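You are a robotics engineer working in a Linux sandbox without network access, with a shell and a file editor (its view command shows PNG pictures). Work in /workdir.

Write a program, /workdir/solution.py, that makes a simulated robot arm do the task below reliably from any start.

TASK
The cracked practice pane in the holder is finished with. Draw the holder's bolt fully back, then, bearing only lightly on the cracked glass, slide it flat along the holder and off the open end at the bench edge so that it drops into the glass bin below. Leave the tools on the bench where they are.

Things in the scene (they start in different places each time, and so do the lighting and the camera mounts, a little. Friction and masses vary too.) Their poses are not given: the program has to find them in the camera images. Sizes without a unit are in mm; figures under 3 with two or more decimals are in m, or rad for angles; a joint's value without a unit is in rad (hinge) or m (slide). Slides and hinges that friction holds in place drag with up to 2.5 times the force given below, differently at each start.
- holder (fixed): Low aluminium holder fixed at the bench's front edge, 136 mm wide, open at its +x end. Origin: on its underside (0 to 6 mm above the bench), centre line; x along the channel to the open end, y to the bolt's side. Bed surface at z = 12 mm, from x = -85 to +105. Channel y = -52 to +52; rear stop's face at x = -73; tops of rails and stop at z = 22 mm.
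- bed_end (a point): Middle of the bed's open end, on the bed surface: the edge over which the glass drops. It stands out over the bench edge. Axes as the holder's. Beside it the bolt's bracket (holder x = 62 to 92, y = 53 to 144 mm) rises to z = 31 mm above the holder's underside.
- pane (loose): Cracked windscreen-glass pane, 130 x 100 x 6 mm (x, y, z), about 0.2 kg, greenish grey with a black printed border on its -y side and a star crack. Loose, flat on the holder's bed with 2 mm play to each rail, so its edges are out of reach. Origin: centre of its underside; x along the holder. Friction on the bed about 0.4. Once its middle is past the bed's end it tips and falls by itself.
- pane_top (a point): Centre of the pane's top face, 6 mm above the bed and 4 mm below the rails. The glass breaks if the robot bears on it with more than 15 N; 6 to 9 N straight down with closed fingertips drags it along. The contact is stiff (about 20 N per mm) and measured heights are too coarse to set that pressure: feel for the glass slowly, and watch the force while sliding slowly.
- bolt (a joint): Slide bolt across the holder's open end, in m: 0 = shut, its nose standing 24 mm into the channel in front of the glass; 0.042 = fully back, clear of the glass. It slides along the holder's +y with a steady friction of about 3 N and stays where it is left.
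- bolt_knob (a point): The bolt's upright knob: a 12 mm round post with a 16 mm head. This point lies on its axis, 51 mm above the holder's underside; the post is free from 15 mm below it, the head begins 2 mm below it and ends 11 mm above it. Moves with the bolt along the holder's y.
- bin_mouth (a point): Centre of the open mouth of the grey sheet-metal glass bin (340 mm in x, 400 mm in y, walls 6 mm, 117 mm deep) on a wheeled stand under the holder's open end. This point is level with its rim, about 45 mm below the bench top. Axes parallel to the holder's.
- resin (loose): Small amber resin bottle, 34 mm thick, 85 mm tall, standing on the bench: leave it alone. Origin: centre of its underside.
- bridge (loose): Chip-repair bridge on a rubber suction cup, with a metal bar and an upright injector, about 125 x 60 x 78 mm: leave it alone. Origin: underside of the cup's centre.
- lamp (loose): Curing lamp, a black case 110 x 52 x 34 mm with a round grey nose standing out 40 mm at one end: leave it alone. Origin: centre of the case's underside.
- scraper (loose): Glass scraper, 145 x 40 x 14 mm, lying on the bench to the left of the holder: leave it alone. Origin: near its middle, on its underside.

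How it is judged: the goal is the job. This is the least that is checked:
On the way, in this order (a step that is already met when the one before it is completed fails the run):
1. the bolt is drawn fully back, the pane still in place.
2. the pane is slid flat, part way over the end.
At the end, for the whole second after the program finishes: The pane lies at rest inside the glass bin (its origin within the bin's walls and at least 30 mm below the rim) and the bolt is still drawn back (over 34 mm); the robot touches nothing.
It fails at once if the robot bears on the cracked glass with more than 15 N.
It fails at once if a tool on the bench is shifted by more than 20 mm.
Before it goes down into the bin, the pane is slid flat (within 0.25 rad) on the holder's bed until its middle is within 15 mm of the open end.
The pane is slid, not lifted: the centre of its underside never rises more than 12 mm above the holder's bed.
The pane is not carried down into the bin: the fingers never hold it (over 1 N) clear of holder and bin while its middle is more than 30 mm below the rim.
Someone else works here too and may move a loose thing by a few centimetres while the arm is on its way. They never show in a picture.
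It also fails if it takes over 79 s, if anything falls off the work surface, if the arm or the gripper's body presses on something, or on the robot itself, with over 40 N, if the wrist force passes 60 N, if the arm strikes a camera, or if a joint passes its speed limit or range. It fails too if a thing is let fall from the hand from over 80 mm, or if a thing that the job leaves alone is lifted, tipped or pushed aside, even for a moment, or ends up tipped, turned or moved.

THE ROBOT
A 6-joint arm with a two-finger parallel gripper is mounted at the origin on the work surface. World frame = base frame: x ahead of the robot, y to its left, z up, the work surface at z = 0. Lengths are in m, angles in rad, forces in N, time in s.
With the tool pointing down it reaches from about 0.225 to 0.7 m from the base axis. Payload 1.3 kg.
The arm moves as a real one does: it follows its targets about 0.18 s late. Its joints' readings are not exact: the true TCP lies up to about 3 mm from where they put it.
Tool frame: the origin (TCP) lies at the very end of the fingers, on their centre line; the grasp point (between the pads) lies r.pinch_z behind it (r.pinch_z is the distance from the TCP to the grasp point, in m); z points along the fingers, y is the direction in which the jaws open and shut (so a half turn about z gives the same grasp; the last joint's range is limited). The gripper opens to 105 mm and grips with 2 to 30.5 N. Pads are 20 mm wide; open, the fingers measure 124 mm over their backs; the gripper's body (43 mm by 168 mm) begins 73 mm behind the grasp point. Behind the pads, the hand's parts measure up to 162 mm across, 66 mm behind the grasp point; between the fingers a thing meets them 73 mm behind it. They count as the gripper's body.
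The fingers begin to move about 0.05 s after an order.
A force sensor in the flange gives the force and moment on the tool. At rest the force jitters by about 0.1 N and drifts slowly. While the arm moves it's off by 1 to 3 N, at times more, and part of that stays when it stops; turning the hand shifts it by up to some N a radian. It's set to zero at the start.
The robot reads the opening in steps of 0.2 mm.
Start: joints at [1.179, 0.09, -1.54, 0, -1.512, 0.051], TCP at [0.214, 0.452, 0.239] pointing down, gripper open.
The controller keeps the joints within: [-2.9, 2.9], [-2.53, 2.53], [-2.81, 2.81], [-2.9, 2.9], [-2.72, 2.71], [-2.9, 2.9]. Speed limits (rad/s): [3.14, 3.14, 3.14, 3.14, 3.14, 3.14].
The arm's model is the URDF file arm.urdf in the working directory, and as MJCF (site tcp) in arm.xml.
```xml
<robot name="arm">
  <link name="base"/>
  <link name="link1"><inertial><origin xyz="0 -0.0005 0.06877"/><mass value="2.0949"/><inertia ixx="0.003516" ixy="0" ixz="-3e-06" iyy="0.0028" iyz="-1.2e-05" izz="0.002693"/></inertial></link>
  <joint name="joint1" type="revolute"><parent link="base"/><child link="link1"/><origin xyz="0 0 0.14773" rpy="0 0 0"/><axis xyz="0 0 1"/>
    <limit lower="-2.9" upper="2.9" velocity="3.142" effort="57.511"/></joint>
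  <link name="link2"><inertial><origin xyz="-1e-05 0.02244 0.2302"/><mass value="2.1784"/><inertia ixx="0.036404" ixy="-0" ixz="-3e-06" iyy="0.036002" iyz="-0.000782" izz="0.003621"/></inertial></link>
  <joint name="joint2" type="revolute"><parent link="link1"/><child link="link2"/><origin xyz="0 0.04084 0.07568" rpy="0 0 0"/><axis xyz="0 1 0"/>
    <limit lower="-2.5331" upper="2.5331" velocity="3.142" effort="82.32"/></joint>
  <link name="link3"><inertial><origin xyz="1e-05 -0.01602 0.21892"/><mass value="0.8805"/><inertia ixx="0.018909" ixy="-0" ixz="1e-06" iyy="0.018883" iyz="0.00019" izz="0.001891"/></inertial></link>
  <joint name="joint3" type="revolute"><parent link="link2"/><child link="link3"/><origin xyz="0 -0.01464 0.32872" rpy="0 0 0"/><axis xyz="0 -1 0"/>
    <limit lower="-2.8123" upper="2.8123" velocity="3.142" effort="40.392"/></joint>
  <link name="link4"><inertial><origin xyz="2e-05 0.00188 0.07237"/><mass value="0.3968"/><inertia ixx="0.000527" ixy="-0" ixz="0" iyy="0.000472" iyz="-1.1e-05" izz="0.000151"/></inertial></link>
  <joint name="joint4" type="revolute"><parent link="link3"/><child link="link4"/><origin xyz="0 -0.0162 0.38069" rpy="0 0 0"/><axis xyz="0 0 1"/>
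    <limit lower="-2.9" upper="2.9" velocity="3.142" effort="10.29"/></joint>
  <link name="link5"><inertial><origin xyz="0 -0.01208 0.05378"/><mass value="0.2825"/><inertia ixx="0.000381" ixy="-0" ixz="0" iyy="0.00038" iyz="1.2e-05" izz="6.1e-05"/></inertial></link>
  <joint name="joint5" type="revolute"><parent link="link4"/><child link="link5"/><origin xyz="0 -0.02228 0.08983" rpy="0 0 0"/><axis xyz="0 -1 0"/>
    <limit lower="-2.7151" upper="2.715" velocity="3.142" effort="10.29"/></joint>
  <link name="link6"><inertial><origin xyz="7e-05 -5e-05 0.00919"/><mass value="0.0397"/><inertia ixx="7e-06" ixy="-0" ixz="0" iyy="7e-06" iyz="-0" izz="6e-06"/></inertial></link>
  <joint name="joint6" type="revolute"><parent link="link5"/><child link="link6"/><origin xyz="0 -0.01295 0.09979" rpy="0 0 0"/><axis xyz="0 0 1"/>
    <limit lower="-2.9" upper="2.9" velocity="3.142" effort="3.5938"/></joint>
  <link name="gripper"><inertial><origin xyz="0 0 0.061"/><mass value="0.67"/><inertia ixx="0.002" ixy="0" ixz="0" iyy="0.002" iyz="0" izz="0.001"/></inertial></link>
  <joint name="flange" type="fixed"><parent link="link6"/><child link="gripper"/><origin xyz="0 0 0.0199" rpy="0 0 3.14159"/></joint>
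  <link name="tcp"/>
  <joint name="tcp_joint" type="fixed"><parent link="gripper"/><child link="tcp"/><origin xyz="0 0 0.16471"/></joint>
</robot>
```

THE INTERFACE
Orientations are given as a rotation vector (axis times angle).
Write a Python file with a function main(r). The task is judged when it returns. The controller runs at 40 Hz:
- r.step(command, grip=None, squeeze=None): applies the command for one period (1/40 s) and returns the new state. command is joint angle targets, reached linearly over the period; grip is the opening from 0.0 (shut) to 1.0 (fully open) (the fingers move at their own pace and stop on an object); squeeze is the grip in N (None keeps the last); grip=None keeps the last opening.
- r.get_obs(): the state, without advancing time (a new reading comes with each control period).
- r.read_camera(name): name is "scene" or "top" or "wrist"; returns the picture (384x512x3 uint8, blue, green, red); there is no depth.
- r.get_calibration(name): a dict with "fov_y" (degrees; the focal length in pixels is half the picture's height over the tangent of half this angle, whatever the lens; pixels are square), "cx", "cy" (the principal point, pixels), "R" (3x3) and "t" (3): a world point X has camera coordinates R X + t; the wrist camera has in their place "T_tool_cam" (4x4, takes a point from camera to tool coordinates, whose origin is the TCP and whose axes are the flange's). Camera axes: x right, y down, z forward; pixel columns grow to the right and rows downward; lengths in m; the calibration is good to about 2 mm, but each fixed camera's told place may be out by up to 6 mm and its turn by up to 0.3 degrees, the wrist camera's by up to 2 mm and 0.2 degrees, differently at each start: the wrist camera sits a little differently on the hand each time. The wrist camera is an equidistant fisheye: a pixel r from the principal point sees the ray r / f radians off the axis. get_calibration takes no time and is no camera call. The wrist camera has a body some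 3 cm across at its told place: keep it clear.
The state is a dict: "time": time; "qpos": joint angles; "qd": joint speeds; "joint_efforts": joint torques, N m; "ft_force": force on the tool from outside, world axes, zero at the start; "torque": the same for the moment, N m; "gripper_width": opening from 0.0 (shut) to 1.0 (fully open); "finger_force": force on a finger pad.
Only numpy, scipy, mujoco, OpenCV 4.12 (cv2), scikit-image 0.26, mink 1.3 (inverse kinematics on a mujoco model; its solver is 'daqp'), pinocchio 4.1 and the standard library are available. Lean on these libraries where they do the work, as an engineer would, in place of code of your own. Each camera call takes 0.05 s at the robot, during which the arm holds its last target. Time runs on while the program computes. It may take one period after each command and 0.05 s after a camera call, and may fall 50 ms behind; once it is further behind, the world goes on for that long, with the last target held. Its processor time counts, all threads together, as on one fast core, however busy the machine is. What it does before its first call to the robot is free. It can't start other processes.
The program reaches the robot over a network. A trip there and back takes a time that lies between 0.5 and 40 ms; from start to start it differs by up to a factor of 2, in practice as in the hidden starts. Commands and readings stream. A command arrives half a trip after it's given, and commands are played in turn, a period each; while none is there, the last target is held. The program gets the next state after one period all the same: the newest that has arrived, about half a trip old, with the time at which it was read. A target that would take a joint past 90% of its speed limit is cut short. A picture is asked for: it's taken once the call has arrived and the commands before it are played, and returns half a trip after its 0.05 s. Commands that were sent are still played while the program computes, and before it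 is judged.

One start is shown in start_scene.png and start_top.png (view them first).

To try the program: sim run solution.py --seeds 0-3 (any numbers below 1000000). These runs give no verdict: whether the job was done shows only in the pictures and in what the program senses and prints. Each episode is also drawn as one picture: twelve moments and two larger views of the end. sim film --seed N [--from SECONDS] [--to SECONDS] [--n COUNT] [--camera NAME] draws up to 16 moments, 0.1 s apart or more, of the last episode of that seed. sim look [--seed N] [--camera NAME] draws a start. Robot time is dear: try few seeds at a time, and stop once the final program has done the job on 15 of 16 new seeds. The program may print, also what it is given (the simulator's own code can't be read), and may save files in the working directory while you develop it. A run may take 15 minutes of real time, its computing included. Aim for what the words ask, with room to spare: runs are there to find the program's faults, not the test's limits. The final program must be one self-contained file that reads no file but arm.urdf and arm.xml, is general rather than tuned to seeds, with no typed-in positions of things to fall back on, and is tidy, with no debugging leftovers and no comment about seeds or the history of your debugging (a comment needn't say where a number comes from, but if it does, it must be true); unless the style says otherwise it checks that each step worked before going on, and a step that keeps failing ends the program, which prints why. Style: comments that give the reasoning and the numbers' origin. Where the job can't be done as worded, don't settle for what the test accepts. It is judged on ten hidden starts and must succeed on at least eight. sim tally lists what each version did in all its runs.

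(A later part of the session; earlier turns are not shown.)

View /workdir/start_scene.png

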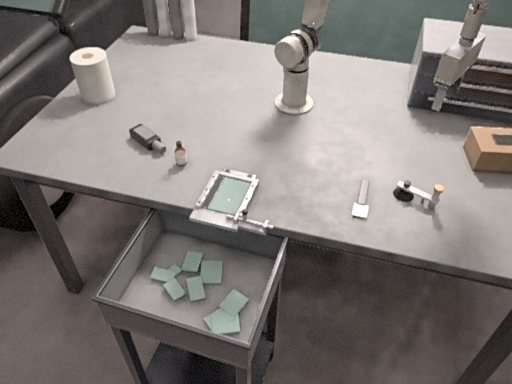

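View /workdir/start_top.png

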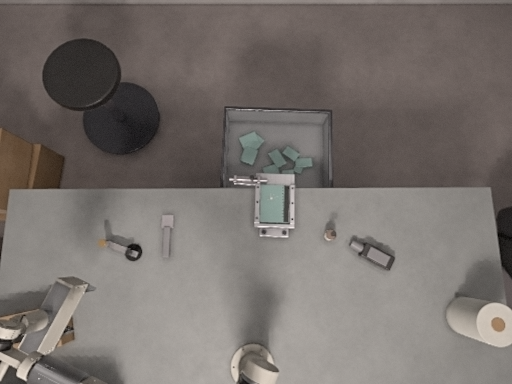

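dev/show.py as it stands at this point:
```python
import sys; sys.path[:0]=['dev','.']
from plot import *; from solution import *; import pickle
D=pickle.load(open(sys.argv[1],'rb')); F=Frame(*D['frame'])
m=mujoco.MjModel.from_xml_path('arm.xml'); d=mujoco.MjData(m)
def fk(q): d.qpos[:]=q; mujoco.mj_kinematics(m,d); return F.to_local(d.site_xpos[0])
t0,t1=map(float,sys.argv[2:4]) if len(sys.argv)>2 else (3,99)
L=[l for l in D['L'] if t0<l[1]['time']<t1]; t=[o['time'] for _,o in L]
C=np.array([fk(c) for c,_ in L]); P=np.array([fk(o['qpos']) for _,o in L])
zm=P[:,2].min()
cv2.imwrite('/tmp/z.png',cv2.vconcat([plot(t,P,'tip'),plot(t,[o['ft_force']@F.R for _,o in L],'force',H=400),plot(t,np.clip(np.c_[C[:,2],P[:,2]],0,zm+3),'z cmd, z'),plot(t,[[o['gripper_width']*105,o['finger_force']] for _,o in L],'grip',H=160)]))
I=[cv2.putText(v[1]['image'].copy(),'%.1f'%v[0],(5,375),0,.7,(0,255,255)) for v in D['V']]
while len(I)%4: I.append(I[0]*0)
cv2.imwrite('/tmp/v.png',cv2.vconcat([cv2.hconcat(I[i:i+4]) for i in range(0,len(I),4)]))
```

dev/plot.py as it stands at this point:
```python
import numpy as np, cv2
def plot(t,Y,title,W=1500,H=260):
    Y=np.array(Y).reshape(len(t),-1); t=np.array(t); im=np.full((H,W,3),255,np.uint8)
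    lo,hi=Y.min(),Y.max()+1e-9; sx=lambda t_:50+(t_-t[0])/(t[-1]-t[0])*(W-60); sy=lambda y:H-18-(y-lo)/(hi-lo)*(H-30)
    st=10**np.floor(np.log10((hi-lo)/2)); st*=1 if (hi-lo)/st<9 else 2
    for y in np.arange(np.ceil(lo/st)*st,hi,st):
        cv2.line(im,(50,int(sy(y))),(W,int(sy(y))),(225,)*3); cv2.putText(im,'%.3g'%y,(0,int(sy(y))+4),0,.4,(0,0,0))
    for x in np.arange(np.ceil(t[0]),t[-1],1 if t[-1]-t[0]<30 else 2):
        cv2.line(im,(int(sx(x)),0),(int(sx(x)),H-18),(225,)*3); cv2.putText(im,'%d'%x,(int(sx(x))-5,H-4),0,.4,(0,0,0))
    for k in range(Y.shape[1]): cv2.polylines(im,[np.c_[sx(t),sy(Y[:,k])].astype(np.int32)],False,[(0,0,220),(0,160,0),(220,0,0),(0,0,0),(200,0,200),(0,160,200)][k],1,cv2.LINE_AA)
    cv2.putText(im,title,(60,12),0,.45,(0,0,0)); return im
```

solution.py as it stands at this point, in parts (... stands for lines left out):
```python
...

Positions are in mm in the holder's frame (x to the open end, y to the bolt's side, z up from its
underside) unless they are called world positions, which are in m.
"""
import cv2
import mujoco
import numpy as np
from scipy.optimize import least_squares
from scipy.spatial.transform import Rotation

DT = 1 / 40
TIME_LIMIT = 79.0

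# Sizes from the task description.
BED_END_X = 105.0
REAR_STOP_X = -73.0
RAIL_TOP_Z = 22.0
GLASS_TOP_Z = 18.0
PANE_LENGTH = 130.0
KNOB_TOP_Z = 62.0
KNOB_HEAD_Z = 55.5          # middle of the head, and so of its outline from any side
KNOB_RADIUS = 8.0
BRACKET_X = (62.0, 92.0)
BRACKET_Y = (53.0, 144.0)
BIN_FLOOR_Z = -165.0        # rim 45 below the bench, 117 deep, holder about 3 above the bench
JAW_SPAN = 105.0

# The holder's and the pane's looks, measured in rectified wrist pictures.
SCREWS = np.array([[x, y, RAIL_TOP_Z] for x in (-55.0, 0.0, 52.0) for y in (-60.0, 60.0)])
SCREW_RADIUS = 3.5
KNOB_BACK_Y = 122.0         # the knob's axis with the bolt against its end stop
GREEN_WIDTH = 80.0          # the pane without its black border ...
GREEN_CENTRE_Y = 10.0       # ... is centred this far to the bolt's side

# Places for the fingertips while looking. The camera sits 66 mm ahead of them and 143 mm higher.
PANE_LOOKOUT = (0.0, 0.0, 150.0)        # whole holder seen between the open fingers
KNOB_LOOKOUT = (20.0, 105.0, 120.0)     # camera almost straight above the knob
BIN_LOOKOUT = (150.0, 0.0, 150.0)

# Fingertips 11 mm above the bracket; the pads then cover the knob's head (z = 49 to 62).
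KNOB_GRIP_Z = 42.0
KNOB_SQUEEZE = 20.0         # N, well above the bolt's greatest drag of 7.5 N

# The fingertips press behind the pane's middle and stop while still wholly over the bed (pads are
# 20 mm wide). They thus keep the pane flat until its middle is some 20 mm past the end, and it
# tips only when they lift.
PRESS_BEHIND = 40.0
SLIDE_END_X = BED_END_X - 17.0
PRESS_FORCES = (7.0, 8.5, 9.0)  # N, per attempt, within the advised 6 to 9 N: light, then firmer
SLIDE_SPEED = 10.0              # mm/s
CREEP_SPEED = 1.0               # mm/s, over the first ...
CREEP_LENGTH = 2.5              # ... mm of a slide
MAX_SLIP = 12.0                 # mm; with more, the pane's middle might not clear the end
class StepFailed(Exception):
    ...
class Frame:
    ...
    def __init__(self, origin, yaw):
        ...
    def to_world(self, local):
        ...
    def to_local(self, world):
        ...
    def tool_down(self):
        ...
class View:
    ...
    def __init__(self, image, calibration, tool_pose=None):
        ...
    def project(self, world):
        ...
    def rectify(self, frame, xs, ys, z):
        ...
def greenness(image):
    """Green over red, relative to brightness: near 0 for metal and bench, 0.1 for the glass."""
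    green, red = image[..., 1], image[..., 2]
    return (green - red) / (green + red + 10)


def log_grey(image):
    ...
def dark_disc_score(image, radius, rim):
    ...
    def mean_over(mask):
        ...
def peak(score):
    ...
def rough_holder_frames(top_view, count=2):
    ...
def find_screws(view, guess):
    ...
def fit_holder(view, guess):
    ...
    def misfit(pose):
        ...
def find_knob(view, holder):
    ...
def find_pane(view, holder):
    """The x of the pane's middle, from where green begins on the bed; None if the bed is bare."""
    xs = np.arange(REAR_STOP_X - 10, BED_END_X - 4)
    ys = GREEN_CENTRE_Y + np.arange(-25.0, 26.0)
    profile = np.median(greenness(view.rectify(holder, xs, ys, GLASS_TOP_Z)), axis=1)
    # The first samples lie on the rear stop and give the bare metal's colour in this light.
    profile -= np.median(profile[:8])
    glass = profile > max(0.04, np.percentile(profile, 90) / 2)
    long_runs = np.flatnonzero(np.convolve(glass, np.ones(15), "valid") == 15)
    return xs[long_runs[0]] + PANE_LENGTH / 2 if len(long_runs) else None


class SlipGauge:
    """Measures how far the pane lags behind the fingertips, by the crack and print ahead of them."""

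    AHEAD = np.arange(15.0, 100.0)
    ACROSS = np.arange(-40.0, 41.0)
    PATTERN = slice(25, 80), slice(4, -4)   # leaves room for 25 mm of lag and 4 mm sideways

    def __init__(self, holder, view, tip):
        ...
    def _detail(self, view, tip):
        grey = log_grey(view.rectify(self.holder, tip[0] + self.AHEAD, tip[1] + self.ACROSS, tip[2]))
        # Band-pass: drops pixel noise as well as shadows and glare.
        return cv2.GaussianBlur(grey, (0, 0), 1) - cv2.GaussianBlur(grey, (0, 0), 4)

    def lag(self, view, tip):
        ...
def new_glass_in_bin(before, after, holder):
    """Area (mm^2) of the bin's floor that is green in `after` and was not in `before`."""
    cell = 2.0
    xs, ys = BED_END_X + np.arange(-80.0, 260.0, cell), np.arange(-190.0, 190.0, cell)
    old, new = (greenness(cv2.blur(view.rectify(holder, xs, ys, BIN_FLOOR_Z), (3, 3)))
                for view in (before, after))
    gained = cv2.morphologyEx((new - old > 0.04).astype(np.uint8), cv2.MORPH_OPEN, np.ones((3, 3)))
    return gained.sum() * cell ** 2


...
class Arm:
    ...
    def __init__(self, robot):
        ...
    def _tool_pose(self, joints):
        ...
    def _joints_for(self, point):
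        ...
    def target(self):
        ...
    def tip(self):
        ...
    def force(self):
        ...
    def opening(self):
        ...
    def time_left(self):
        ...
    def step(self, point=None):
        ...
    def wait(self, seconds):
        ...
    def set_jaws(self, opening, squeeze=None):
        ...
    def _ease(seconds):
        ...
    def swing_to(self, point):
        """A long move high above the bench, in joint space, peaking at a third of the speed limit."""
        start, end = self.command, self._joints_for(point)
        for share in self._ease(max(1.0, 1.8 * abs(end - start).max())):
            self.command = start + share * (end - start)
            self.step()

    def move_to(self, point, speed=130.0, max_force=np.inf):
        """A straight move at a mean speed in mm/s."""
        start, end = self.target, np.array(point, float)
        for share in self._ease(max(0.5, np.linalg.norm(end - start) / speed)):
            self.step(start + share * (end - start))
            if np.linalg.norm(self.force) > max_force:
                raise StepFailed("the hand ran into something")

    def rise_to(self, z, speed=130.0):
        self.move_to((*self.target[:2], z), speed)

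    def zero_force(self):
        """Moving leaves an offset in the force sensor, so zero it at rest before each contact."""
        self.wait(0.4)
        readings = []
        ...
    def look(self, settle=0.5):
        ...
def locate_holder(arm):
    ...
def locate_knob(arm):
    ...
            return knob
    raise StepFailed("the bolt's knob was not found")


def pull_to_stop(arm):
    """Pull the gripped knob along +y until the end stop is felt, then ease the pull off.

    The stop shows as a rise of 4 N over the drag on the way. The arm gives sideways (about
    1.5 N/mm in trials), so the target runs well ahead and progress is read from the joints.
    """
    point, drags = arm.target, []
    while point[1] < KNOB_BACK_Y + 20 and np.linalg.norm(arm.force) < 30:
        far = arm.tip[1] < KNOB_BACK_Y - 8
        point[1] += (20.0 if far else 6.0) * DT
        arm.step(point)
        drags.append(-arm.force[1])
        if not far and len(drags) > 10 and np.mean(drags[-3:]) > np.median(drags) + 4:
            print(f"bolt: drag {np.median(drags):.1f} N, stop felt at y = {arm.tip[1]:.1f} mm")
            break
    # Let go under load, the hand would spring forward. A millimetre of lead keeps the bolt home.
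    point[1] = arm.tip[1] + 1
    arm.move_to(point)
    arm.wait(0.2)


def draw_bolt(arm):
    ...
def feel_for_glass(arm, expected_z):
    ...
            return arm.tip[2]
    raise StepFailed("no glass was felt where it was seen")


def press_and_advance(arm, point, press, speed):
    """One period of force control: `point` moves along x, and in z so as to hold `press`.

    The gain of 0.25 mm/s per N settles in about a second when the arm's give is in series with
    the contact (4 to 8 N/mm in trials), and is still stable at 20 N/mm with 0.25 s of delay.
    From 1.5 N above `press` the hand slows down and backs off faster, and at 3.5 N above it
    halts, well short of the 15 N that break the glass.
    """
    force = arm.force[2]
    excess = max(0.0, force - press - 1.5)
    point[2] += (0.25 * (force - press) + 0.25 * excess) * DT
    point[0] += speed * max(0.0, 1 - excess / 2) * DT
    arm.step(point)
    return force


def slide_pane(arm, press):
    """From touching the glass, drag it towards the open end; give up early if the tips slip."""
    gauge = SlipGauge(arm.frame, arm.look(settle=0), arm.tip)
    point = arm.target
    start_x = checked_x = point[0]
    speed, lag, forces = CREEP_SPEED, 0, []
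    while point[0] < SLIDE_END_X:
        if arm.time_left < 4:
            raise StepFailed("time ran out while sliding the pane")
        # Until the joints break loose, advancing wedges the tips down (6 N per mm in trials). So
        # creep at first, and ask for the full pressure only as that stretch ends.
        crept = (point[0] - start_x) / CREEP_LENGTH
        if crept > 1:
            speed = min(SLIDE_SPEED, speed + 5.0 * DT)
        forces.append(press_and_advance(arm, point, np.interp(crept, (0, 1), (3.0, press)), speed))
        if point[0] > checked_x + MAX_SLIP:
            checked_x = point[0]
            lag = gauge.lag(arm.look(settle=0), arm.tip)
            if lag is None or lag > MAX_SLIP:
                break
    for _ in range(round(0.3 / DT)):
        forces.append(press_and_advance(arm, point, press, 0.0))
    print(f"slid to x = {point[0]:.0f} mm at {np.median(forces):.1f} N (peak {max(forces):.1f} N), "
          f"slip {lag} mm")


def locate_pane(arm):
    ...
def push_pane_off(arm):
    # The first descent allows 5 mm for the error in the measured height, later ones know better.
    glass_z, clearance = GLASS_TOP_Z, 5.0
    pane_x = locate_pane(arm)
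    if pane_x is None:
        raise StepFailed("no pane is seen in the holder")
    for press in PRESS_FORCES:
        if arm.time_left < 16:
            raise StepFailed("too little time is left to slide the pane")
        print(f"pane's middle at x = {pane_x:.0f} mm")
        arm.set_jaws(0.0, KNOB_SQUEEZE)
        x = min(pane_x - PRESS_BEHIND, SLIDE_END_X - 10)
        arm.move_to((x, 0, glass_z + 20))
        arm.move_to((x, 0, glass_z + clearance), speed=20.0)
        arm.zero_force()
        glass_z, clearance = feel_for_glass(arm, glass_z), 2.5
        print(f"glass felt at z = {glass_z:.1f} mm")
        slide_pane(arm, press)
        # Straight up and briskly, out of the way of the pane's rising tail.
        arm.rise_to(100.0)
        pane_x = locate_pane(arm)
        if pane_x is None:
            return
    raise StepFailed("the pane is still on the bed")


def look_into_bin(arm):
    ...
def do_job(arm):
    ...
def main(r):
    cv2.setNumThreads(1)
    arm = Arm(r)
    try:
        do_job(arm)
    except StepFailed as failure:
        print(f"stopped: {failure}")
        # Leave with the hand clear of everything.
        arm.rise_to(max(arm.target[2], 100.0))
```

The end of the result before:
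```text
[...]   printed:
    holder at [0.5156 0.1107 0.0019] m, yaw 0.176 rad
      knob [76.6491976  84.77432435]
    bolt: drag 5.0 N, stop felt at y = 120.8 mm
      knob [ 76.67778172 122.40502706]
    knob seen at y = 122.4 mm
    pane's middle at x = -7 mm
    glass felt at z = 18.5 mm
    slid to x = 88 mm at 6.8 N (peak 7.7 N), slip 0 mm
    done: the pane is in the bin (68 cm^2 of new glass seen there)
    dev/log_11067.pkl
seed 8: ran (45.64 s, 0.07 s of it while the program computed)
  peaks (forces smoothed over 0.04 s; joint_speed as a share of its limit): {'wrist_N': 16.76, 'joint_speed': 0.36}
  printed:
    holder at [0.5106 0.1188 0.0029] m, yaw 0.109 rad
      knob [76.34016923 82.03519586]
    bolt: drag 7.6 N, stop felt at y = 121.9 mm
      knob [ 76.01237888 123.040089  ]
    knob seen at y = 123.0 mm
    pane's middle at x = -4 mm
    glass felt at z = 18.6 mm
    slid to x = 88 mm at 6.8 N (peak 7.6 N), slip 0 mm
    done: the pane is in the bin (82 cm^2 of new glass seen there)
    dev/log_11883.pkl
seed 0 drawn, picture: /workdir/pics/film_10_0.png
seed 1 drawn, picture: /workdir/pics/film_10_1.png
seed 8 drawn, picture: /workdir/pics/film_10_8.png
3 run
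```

```bash
cd /workdir; python dev/show.py dev/log_11883.pkl 4 45; sim film --seed 8 --from 40.3 --to 41.9 --n 16 --camera scene
```

View /tmp/z.png

```text
picture: /workdir/pics/part_0_8.png
```

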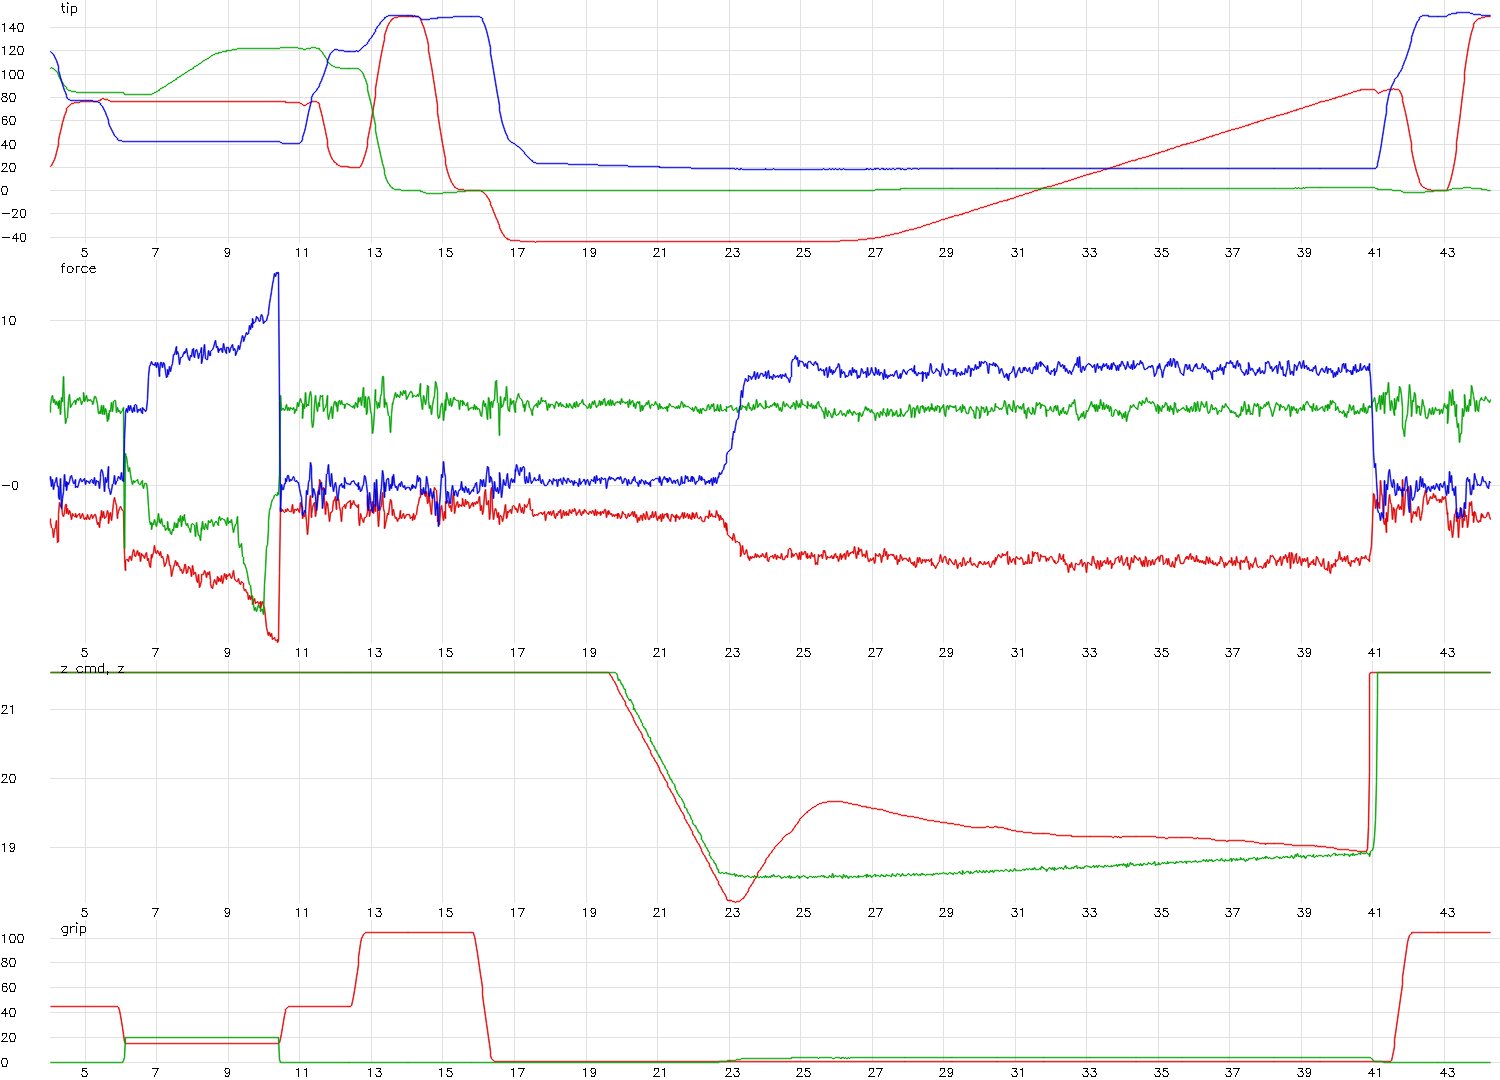

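View /workdir/pics/part_0_8.png

```bash
cd /workdir; cat > dev/t2.py <<'E'
# margins of the vision thresholds, and the rough search on all the top pictures at hand
import sys; sys.path.insert(0,'.')
import solution as S; from solution import *
import glob,pickle
np.set_printoptions(precision=2,suppress=True,linewidth=150)
def mk(d): v=View.__new__(View); v.__dict__.update(d); return v
_p=S.peak; PK=[]
def pk(s): r=_p(s); PK.append(r[2]); return r
S.peak=pk
for f in sorted(glob.glob('dev/log_*.pkl')):
    D=pickle.load(open(f,'rb')); H=Frame(*D['frame']); V=[(mk(d),tip) for _,d,tip,_ in D['V']]
    PK.clear(); find_screws(V[0][0],H); s=np.array(PK); PK.clear()
    K=[find_knob(v,H) for v,t in V if abs(t[1]-105)<5]; k=np.array(PK)
    low=[(v,t) for v,t in V if t[2]<30]; g=SlipGauge(H,*low[0])
    q=[cv2.matchTemplate(g._detail(v,t),g.pattern,cv2.TM_CCOEFF_NORMED).max() for v,t in low[1:]]
    pr=[]
    for v,t in V[1:]:
        if np.abs(t-PANE_LOOKOUT).max()<5:
            p=np.median(greenness(v.rectify(H,np.arange(-83,101.),10+np.arange(-25,26.),18.)),axis=1); p-=np.median(p[:8]); pr+=[p[20:130].min() if not pr else p.max()]
    print(f,'screws',s.min().round(2),'knob',k,'match',np.round(min(q),2),'pane min / bare max',np.array(pr))
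E
python dev/t2.py; python - <<'E'
import sys; sys.path.insert(0,'.')
from solution import *; import pickle
c=pickle.load(open('dev/p0.pkl','rb'))['top'][0]
for i in (1,3,4,5,6,7,8,9,10):
    G=rough_holder_frames(View(cv2.imread(f'pics/look_{i}.png'),c)); print(i,[(g.origin[:2].round(3),round(float(g.yaw),2)) for g in G])
E
```

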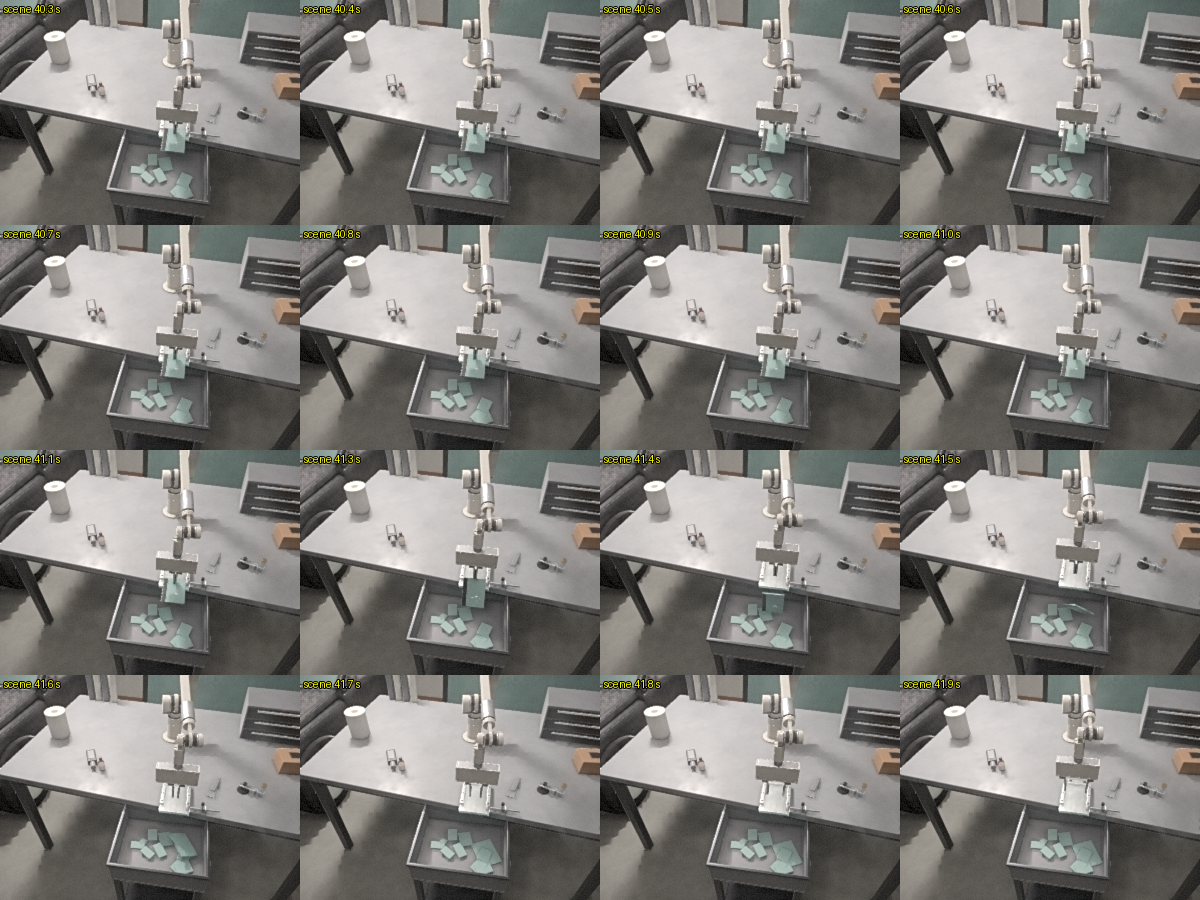

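```text
dev/log_11067.pkl screws 0.53 knob [0.36 0.32] match 0.98 pane min / bare max [0.04 0.01]
dev/log_11883.pkl screws 0.92 knob [0.43 0.58] match 0.99 pane min / bare max [0.05 0.01]
dev/log_5431.pkl screws 0.78 knob [0.54 0.48] match 0.95 pane min / bare max [0.06 0.  ]
1 [(array([0.506, 0.098]), 0.2), (array([0.659, 0.099]), -0.48)]
3 [(array([ 0.516, -0.094]), 0.04), (array([0.675, 0.022]), -0.12)]
4 [(array([ 0.518, -0.018]), -0.2), (array([ 0.666, -0.076]), 0.6)]
5 [(array([0.527, 0.07 ]), -0.08), (array([ 0.656, -0.041]), 0.36)]
6 [(array([ 0.508, -0.038]), -0.04), (array([ 0.658, -0.052]), -0.6)]
7 [(array([0.518, 0.07 ]), -0.2), (array([0.67 , 0.032]), -0.6)]
8 [(array([0.512, 0.118]), 0.04), (array([0.665, 0.04 ]), 0.56)]
9 [(array([ 0.524, -0.106]), 0.04), (array([ 0.676, -0.03 ]), 0.0)]
10 [(array([ 0.546, -0.07 ]), -0.2), (array([ 0.65 , -0.176]), -0.6)]
```

```bash
cd /workdir; cat > dev/t3.py <<'E'
import sys; sys.path[:0]=['.','dev']
import solution as S; from solution import *; from plot import plot
import glob,pickle
def mk(d): v=View.__new__(View); v.__dict__.update(d); return v
xs=np.arange(-83,101.); P=[];B=[];T=[]
def prof(v,H): return np.median(greenness(v.rectify(H,xs,10+np.arange(-25,26.),18.)),axis=1)
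_p=S.peak
def pk(s):
    r=_p(s); rr,cc=np.indices(s.shape); print('  knob %.2f second %.2f'%(r[2],s[np.hypot(rr-r[0],cc-r[1])>16].max())); return r
for f in sorted(glob.glob('dev/log_*.pkl')):
    D=pickle.load(open(f,'rb')); H=Frame(*D['frame']); V=[(mk(d),tip) for _,d,tip,_ in D['V']]
    L=[v for v,t in V[1:] if np.abs(t-PANE_LOOKOUT).max()<5]; P.append(prof(L[0],H)); B.append(prof(L[-1],H))
    S.peak=pk
    for v,t in V:
        if abs(t[1]-105)<5: find_knob(v,H)
    S.peak=_p
for f in sorted(glob.glob('dev/v_*.pkl')):
    D=pickle.load(open(f,'rb')); im,tp=D['views'][0]; v=View(im,D['cal']['wrist'],tp); T.append(prof(v,fit_holder(v,rough_holder_frames(View(D['top'],D['cal']['top']))[0])))
cv2.imwrite('/tmp/z.png',cv2.vconcat([plot(xs/10,np.array(a[:6]).T,'') for a in (P,B,T)]))
E
python dev/t3.py
```

View /tmp/z.png

```text
  knob 0.36 second 0.05
  knob 0.32 second 0.08
  knob 0.43 second 0.08
  knob 0.58 second 0.15
  knob 0.54 second 0.10
  knob 0.48 second 0.16
```

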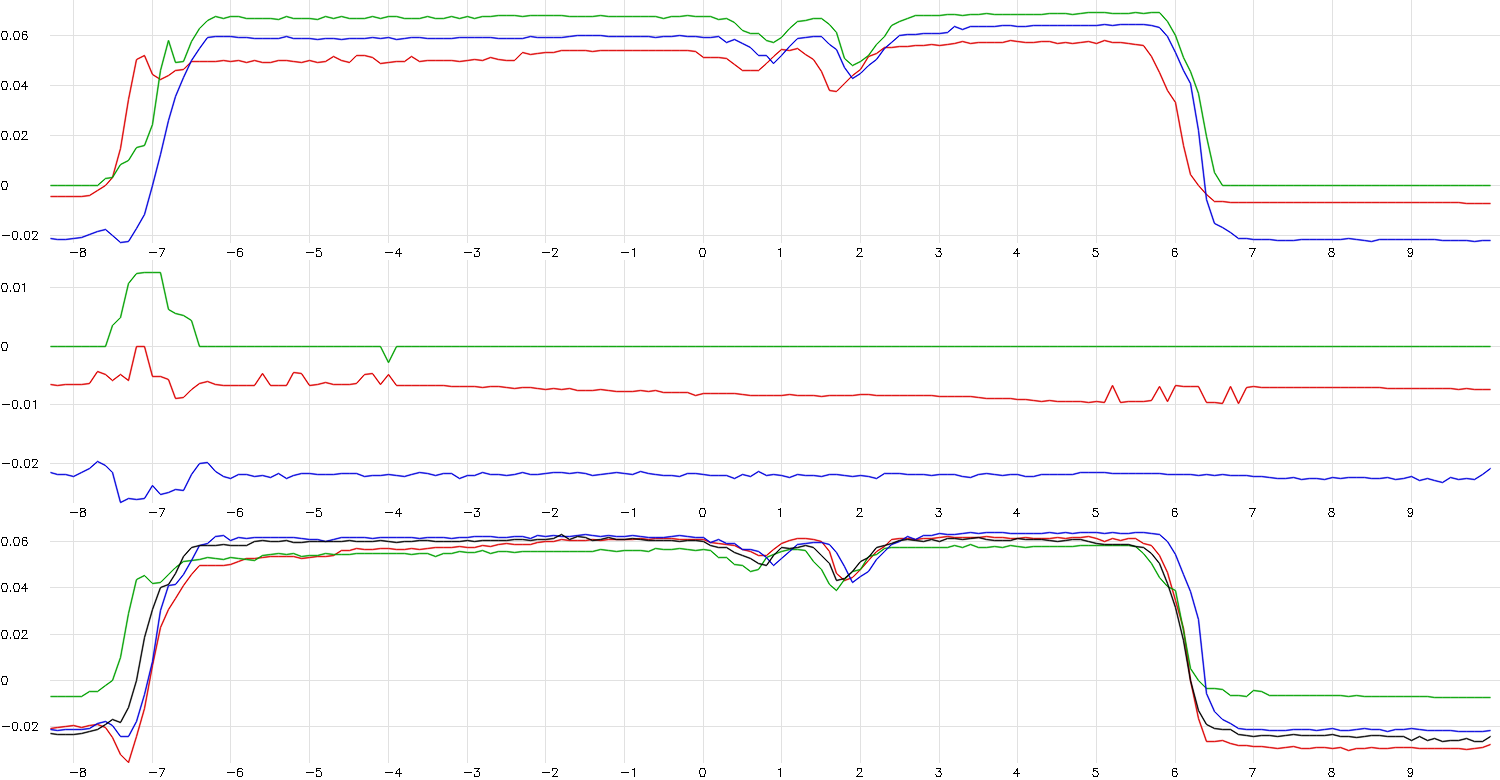

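```bash
cd /workdir; python - <<'E'
s=open('solution.py').read()
def rep(a,b):
    global s
    assert s.count(a)==1,a; s=s.replace(a,b)
rep('"""Green over red, relative to brightness: near 0 for metal and bench, 0.1 for the glass."""','"""Green over red, relative to brightness, so that shadows change it little."""')
rep("GREEN_CENTRE_Y = 10.0       # ... is centred this far to the bolt's side\n","GREEN_CENTRE_Y = 10.0       # ... is centred this far to the bolt's side\nGREEN_STEP = 0.028          # half the least step in greenness from bare metal to glass\n")
rep('''"""The x of the pane's middle, from where green begins on the bed; None if the bed is bare."""''','''"""The x of the pane's middle, from the green stretch of the bed; None if the bed is bare."""''')
rep('''    glass = profile > max(0.04, np.percentile(profile, 90) / 2)
    long_runs = np.flatnonzero(np.convolve(glass, np.ones(15), "valid") == 15)
    return xs[long_runs[0]] + PANE_LENGTH / 2 if len(long_runs) else None
''','''    glass = xs[binary_opening(profile > GREEN_STEP, np.ones(10))]
    if not len(glass):
        return None
    # The front edge is the sharper one, but once it overhangs, the shards below it are green too.
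    if glass[-1] < xs[-5]:
        return glass[-1] - PANE_LENGTH / 2
    return glass[0] + PANE_LENGTH / 2
''')
rep("from scipy.optimize","from scipy.ndimage import binary_opening\nfrom scipy.optimize")
rep('''    gained = cv2.morphologyEx((new - old > 0.04).astype(np.uint8), cv2.MORPH_OPEN, np.ones((3, 3)))
    return gained.sum() * cell ** 2''','''    return binary_opening(new - old > GREEN_STEP, np.ones((3, 3))).sum() * cell ** 2''')
rep('''The arm gives sideways (about
    1.5 N/mm in trials), so''','''The arm gives sideways (measured:
    about 1.5 N/mm), so''')
rep('''    The gain of 0.25 mm/s per N settles in about a second when the arm's give is in series with
    the contact (4 to 8 N/mm in trials), and is still stable at 20 N/mm with 0.25 s of delay.
    From 1.5 N above `press` the hand slows down and backs off faster, and at 3.5 N above it
    halts, well short of the 15 N that break the glass.
''','''    The gain of 0.25 mm/s per N gives a time constant of 0.5 to 1 s with the arm's give in series
    with the contact (measured: 4 to 8 N/mm), and is still stable at 20 N/mm with 0.25 s of delay.
    From 1.5 N above `press` the hand slows down and backs off faster, and at 3.5 N above it
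    halts, short of the 15 N that break the glass. Nor does it advance while out of contact.
''')
rep('''    point[0] += speed * max(0.0, 1 - excess / 2) * DT
''','''    if force > 1.0:
        point[0] += speed * max(0.0, 1 - excess / 2) * DT
''')
rep('''(6 N per mm in trials). So
        # creep at first,''','''(measured: 6 N per mm). So
        # creep at first,''')
rep("        arm.rise_to(max(arm.target[2], 100.0))\n","        if arm.target[2] < CLEAR_Z:\n            arm.rise_to(CLEAR_Z)\n")
rep("arm.rise_to(100.0)","arm.rise_to(CLEAR_Z)")
rep("BIN_LOOKOUT = (150.0, 0.0, 150.0)\n","BIN_LOOKOUT = (150.0, 0.0, 150.0)\nCLEAR_Z = 100.0                         # above the knob and the tallest tool (85 mm)\n")
rep("    def rise_to(self, z, speed=130.0):\n        self.move_to((*self.target[:2], z), speed)","    def rise_to(self, z):\n        self.move_to((*self.target[:2], z))")
rep("    # Let go under load, the hand would spring forward.","    # Released under load, the hand would spring forward.")
rep(" A millimetre of lead keeps the bolt home."," A little lead keeps the bolt at its stop.")
open('solution.py','w').write(s)
E
awk 'length>100{print FILENAME": "FNR}' solution.py
cat solution.py dev/wrap.py > dev/run.py; cat >> dev/run.py <<'E'
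_sp=slide_pane; _n=[]
def slide_pane(arm,press):
    global SLIDE_END_X
    keep=SLIDE_END_X
    if not _n: SLIDE_END_X=50.
    _n.append(1); _sp(arm,press); SLIDE_END_X=keep
E
sim run dev/run.py --seeds 10
```

```text
solution.py: 268
solution.py: 279
solution.py: 374
seed 10: ran (56.05 s, 0.14 s of it while the program computed)
  peaks (forces smoothed over 0.04 s; joint_speed as a share of its limit): {'wrist_N': 14.89, 'joint_speed': 0.37}
  printed:
    holder at [ 0.5295 -0.0677  0.0047] m, yaw -0.143 rad
      knob [76.7330985  82.26093714]
    bolt: drag 7.2 N, stop felt at y = 120.7 mm
      knob [ 76.71797334 122.3572709 ]
    knob seen at y = 122.4 mm
    pane's middle at x = -4 mm
    glass felt at z = 19.8 mm
    slid to x = 50 mm at 6.7 N (peak 7.7 N), slip 0 mm
    pane's middle at x = 88 mm
    glass felt at z = 20.1 mm
    slid to x = 88 mm at 7.5 N (peak 8.5 N), slip 0 mm
    done: the pane is in the bin (96 cm^2 of new glass seen there)
    dev/log_6773.pkl
seed 10 drawn, picture: /workdir/pics/film_11_10.png
1 run
```

```bash
cd /workdir; python - <<'E'
s=open('solution.py').read()
def rep(a,b):
    global s
    assert s.count(a)==1,a; s=s.replace(a,b)
rep("Measures how far the pane lags behind the fingertips, by the crack and print ahead of them.","Measures how far the pane lags behind the fingertips, by its crack and its print.")
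rep("        grey = log_grey(view.rectify(self.holder, tip[0] + self.AHEAD, tip[1] + self.ACROSS, tip[2]))\n","        xs, ys = tip[0] + self.AHEAD, tip[1] + self.ACROSS\n        grey = log_grey(view.rectify(self.holder, xs, ys, tip[2]))\n")
rep("A long move high above the bench, in joint space, peaking at a third of the speed limit.","A long, high move in joint space, peaking at a third of the joints' speed limit.")
open('solution.py','w').write(s)
E
awk 'length>100{print FILENAME": "FNR}' solution.py; sim run solution.py --seeds 100-105
```

```text
seed 100: ran (45.21 s, 0.1 s of it while the program computed)
  peaks (forces smoothed over 0.04 s; joint_speed as a share of its limit): {'wrist_N': 16.03, 'joint_speed': 0.35}
  printed:
    holder at [0.5256 0.0246 0.0024] m, yaw -0.189 rad
    bolt: drag 5.2 N, stop felt at y = 122.1 mm
    knob seen at y = 122.7 mm
    pane's middle at x = -2 mm
    glass felt at z = 18.9 mm
    slid to x = 88 mm at 6.8 N (peak 7.9 N), slip 0 mm
    done: the pane is in the bin (85 cm^2 of new glass seen there)
seed 101: ran (46.13 s, 0.09 s of it while the program computed)
  peaks (forces smoothed over 0.04 s; joint_speed as a share of its limit): {'wrist_N': 12.77, 'joint_speed': 0.36}
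  printed:
    holder at [ 0.5288 -0.0329  0.0058] m, yaw 0.034 rad
    bolt: drag 4.8 N, stop felt at y = 122.3 mm
    knob seen at y = 122.9 mm
    pane's middle at x = -5 mm
    glass felt at z = 18.5 mm
    slid to x = 88 mm at 6.7 N (peak 8.1 N), slip 0 mm
    done: the pane is in the bin (90 cm^2 of new glass seen there)
seed 102: ran (43.56 s, 0.1 s of it while the program computed)
  peaks (forces smoothed over 0.04 s; joint_speed as a share of its limit): {'wrist_N': 15.77, 'joint_speed': 0.34}
  printed:
    holder at [0.5069 0.022  0.0036] m, yaw -0.085 rad
    bolt: drag 6.4 N, stop felt at y = 121.9 mm
    knob seen at y = 123.0 mm
    pane's middle at x = -4 mm
    glass felt at z = 20.9 mm
    slid to x = 88 mm at 6.8 N (peak 7.5 N), slip 0 mm
    done: the pane is in the bin (68 cm^2 of new glass seen there)
seed 103: ran (45.24 s, 0.09 s of it while the program computed)
  peaks (forces smoothed over 0.04 s; joint_speed as a share of its limit): {'wrist_N': 18.52, 'joint_speed': 0.34}
  printed:
    holder at [ 0.5101 -0.0663  0.0013] m, yaw 0.138 rad
    bolt: drag 4.5 N, stop felt at y = 123.4 mm
    knob seen at y = 122.8 mm
    pane's middle at x = -2 mm
    glass felt at z = 19.3 mm
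    slid to x = 88 mm at 6.9 N (peak 8.1 N), slip 2 mm
    done: the pane is in the bin (58 cm^2 of new glass seen there)
seed 104: ran (45.77 s, 0.08 s of it while the program computed)
  peaks (forces smoothed over 0.04 s; joint_speed as a share of its limit): {'wrist_N': 14.92, 'joint_speed': 0.35}
  printed:
    holder at [0.5259 0.0479 0.0024] m, yaw -0.153 rad
    bolt: drag 4.4 N, stop felt at y = 121.6 mm
    knob seen at y = 122.7 mm
    pane's middle at x = -5 mm
    glass felt at z = 18.5 mm
    slid to x = 88 mm at 6.8 N (peak 7.9 N), slip 0 mm
    done: the pane is in the bin (82 cm^2 of new glass seen there)
seed 105: ran (45.85 s, 0.07 s of it while the program computed)
  peaks (forces smoothed over 0.04 s; joint_speed as a share of its limit): {'wrist_N': 17.64, 'joint_speed': 0.36}
  printed:
    holder at [0.5208 0.1178 0.0015] m, yaw 0.001 rad
    bolt: drag 5.9 N, stop felt at y = 123.5 mm
    knob seen at y = 122.6 mm
    pane's middle at x = -5 mm
    glass felt at z = 18.6 mm
    slid to x = 88 mm at 6.7 N (peak 7.9 N), slip 0 mm
    done: the pane is in the bin (75 cm^2 of new glass seen there)
seed 100 drawn, picture: /workdir/pics/film_17_100.png
seed 101 drawn, picture: /workdir/pics/film_17_101.png
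seed 102 drawn, picture: /workdir/pics/film_17_102.png
seed 103 drawn, picture: /workdir/pics/film_17_103.png
seed 104 drawn, picture: /workdir/pics/film_17_104.png
seed 105 drawn, picture: /workdir/pics/film_17_105.png
6 run
```

```bash
cd /workdir; python - <<'E'
s=open('solution.py').read()
a='''    # The first descent allows 5 mm for the error in the measured height, later ones know better.
    glass_z, clearance = GLASS_TOP_Z, 5.0
'''
b='''    # The height from the camera can be 3 mm out, and a fast landing would break the glass, so the
    # slow descent begins 8 mm above it. A later attempt starts from the height that was felt.
    glass_z, clearance = GLASS_TOP_Z, 8.0
'''
assert a in s; open('solution.py','w').write(s.replace(a,b))
import cv2
I=[cv2.imread(f'pics/film_17_{i}.png')[675:] for i in range(100,106)]
cv2.imwrite('/tmp/z.png',cv2.resize(cv2.vconcat([cv2.hconcat(I[i:i+2]) for i in (0,2,4)]),None,fx=.75,fy=.75,interpolation=cv2.INTER_AREA))
E
```

View /tmp/z.png

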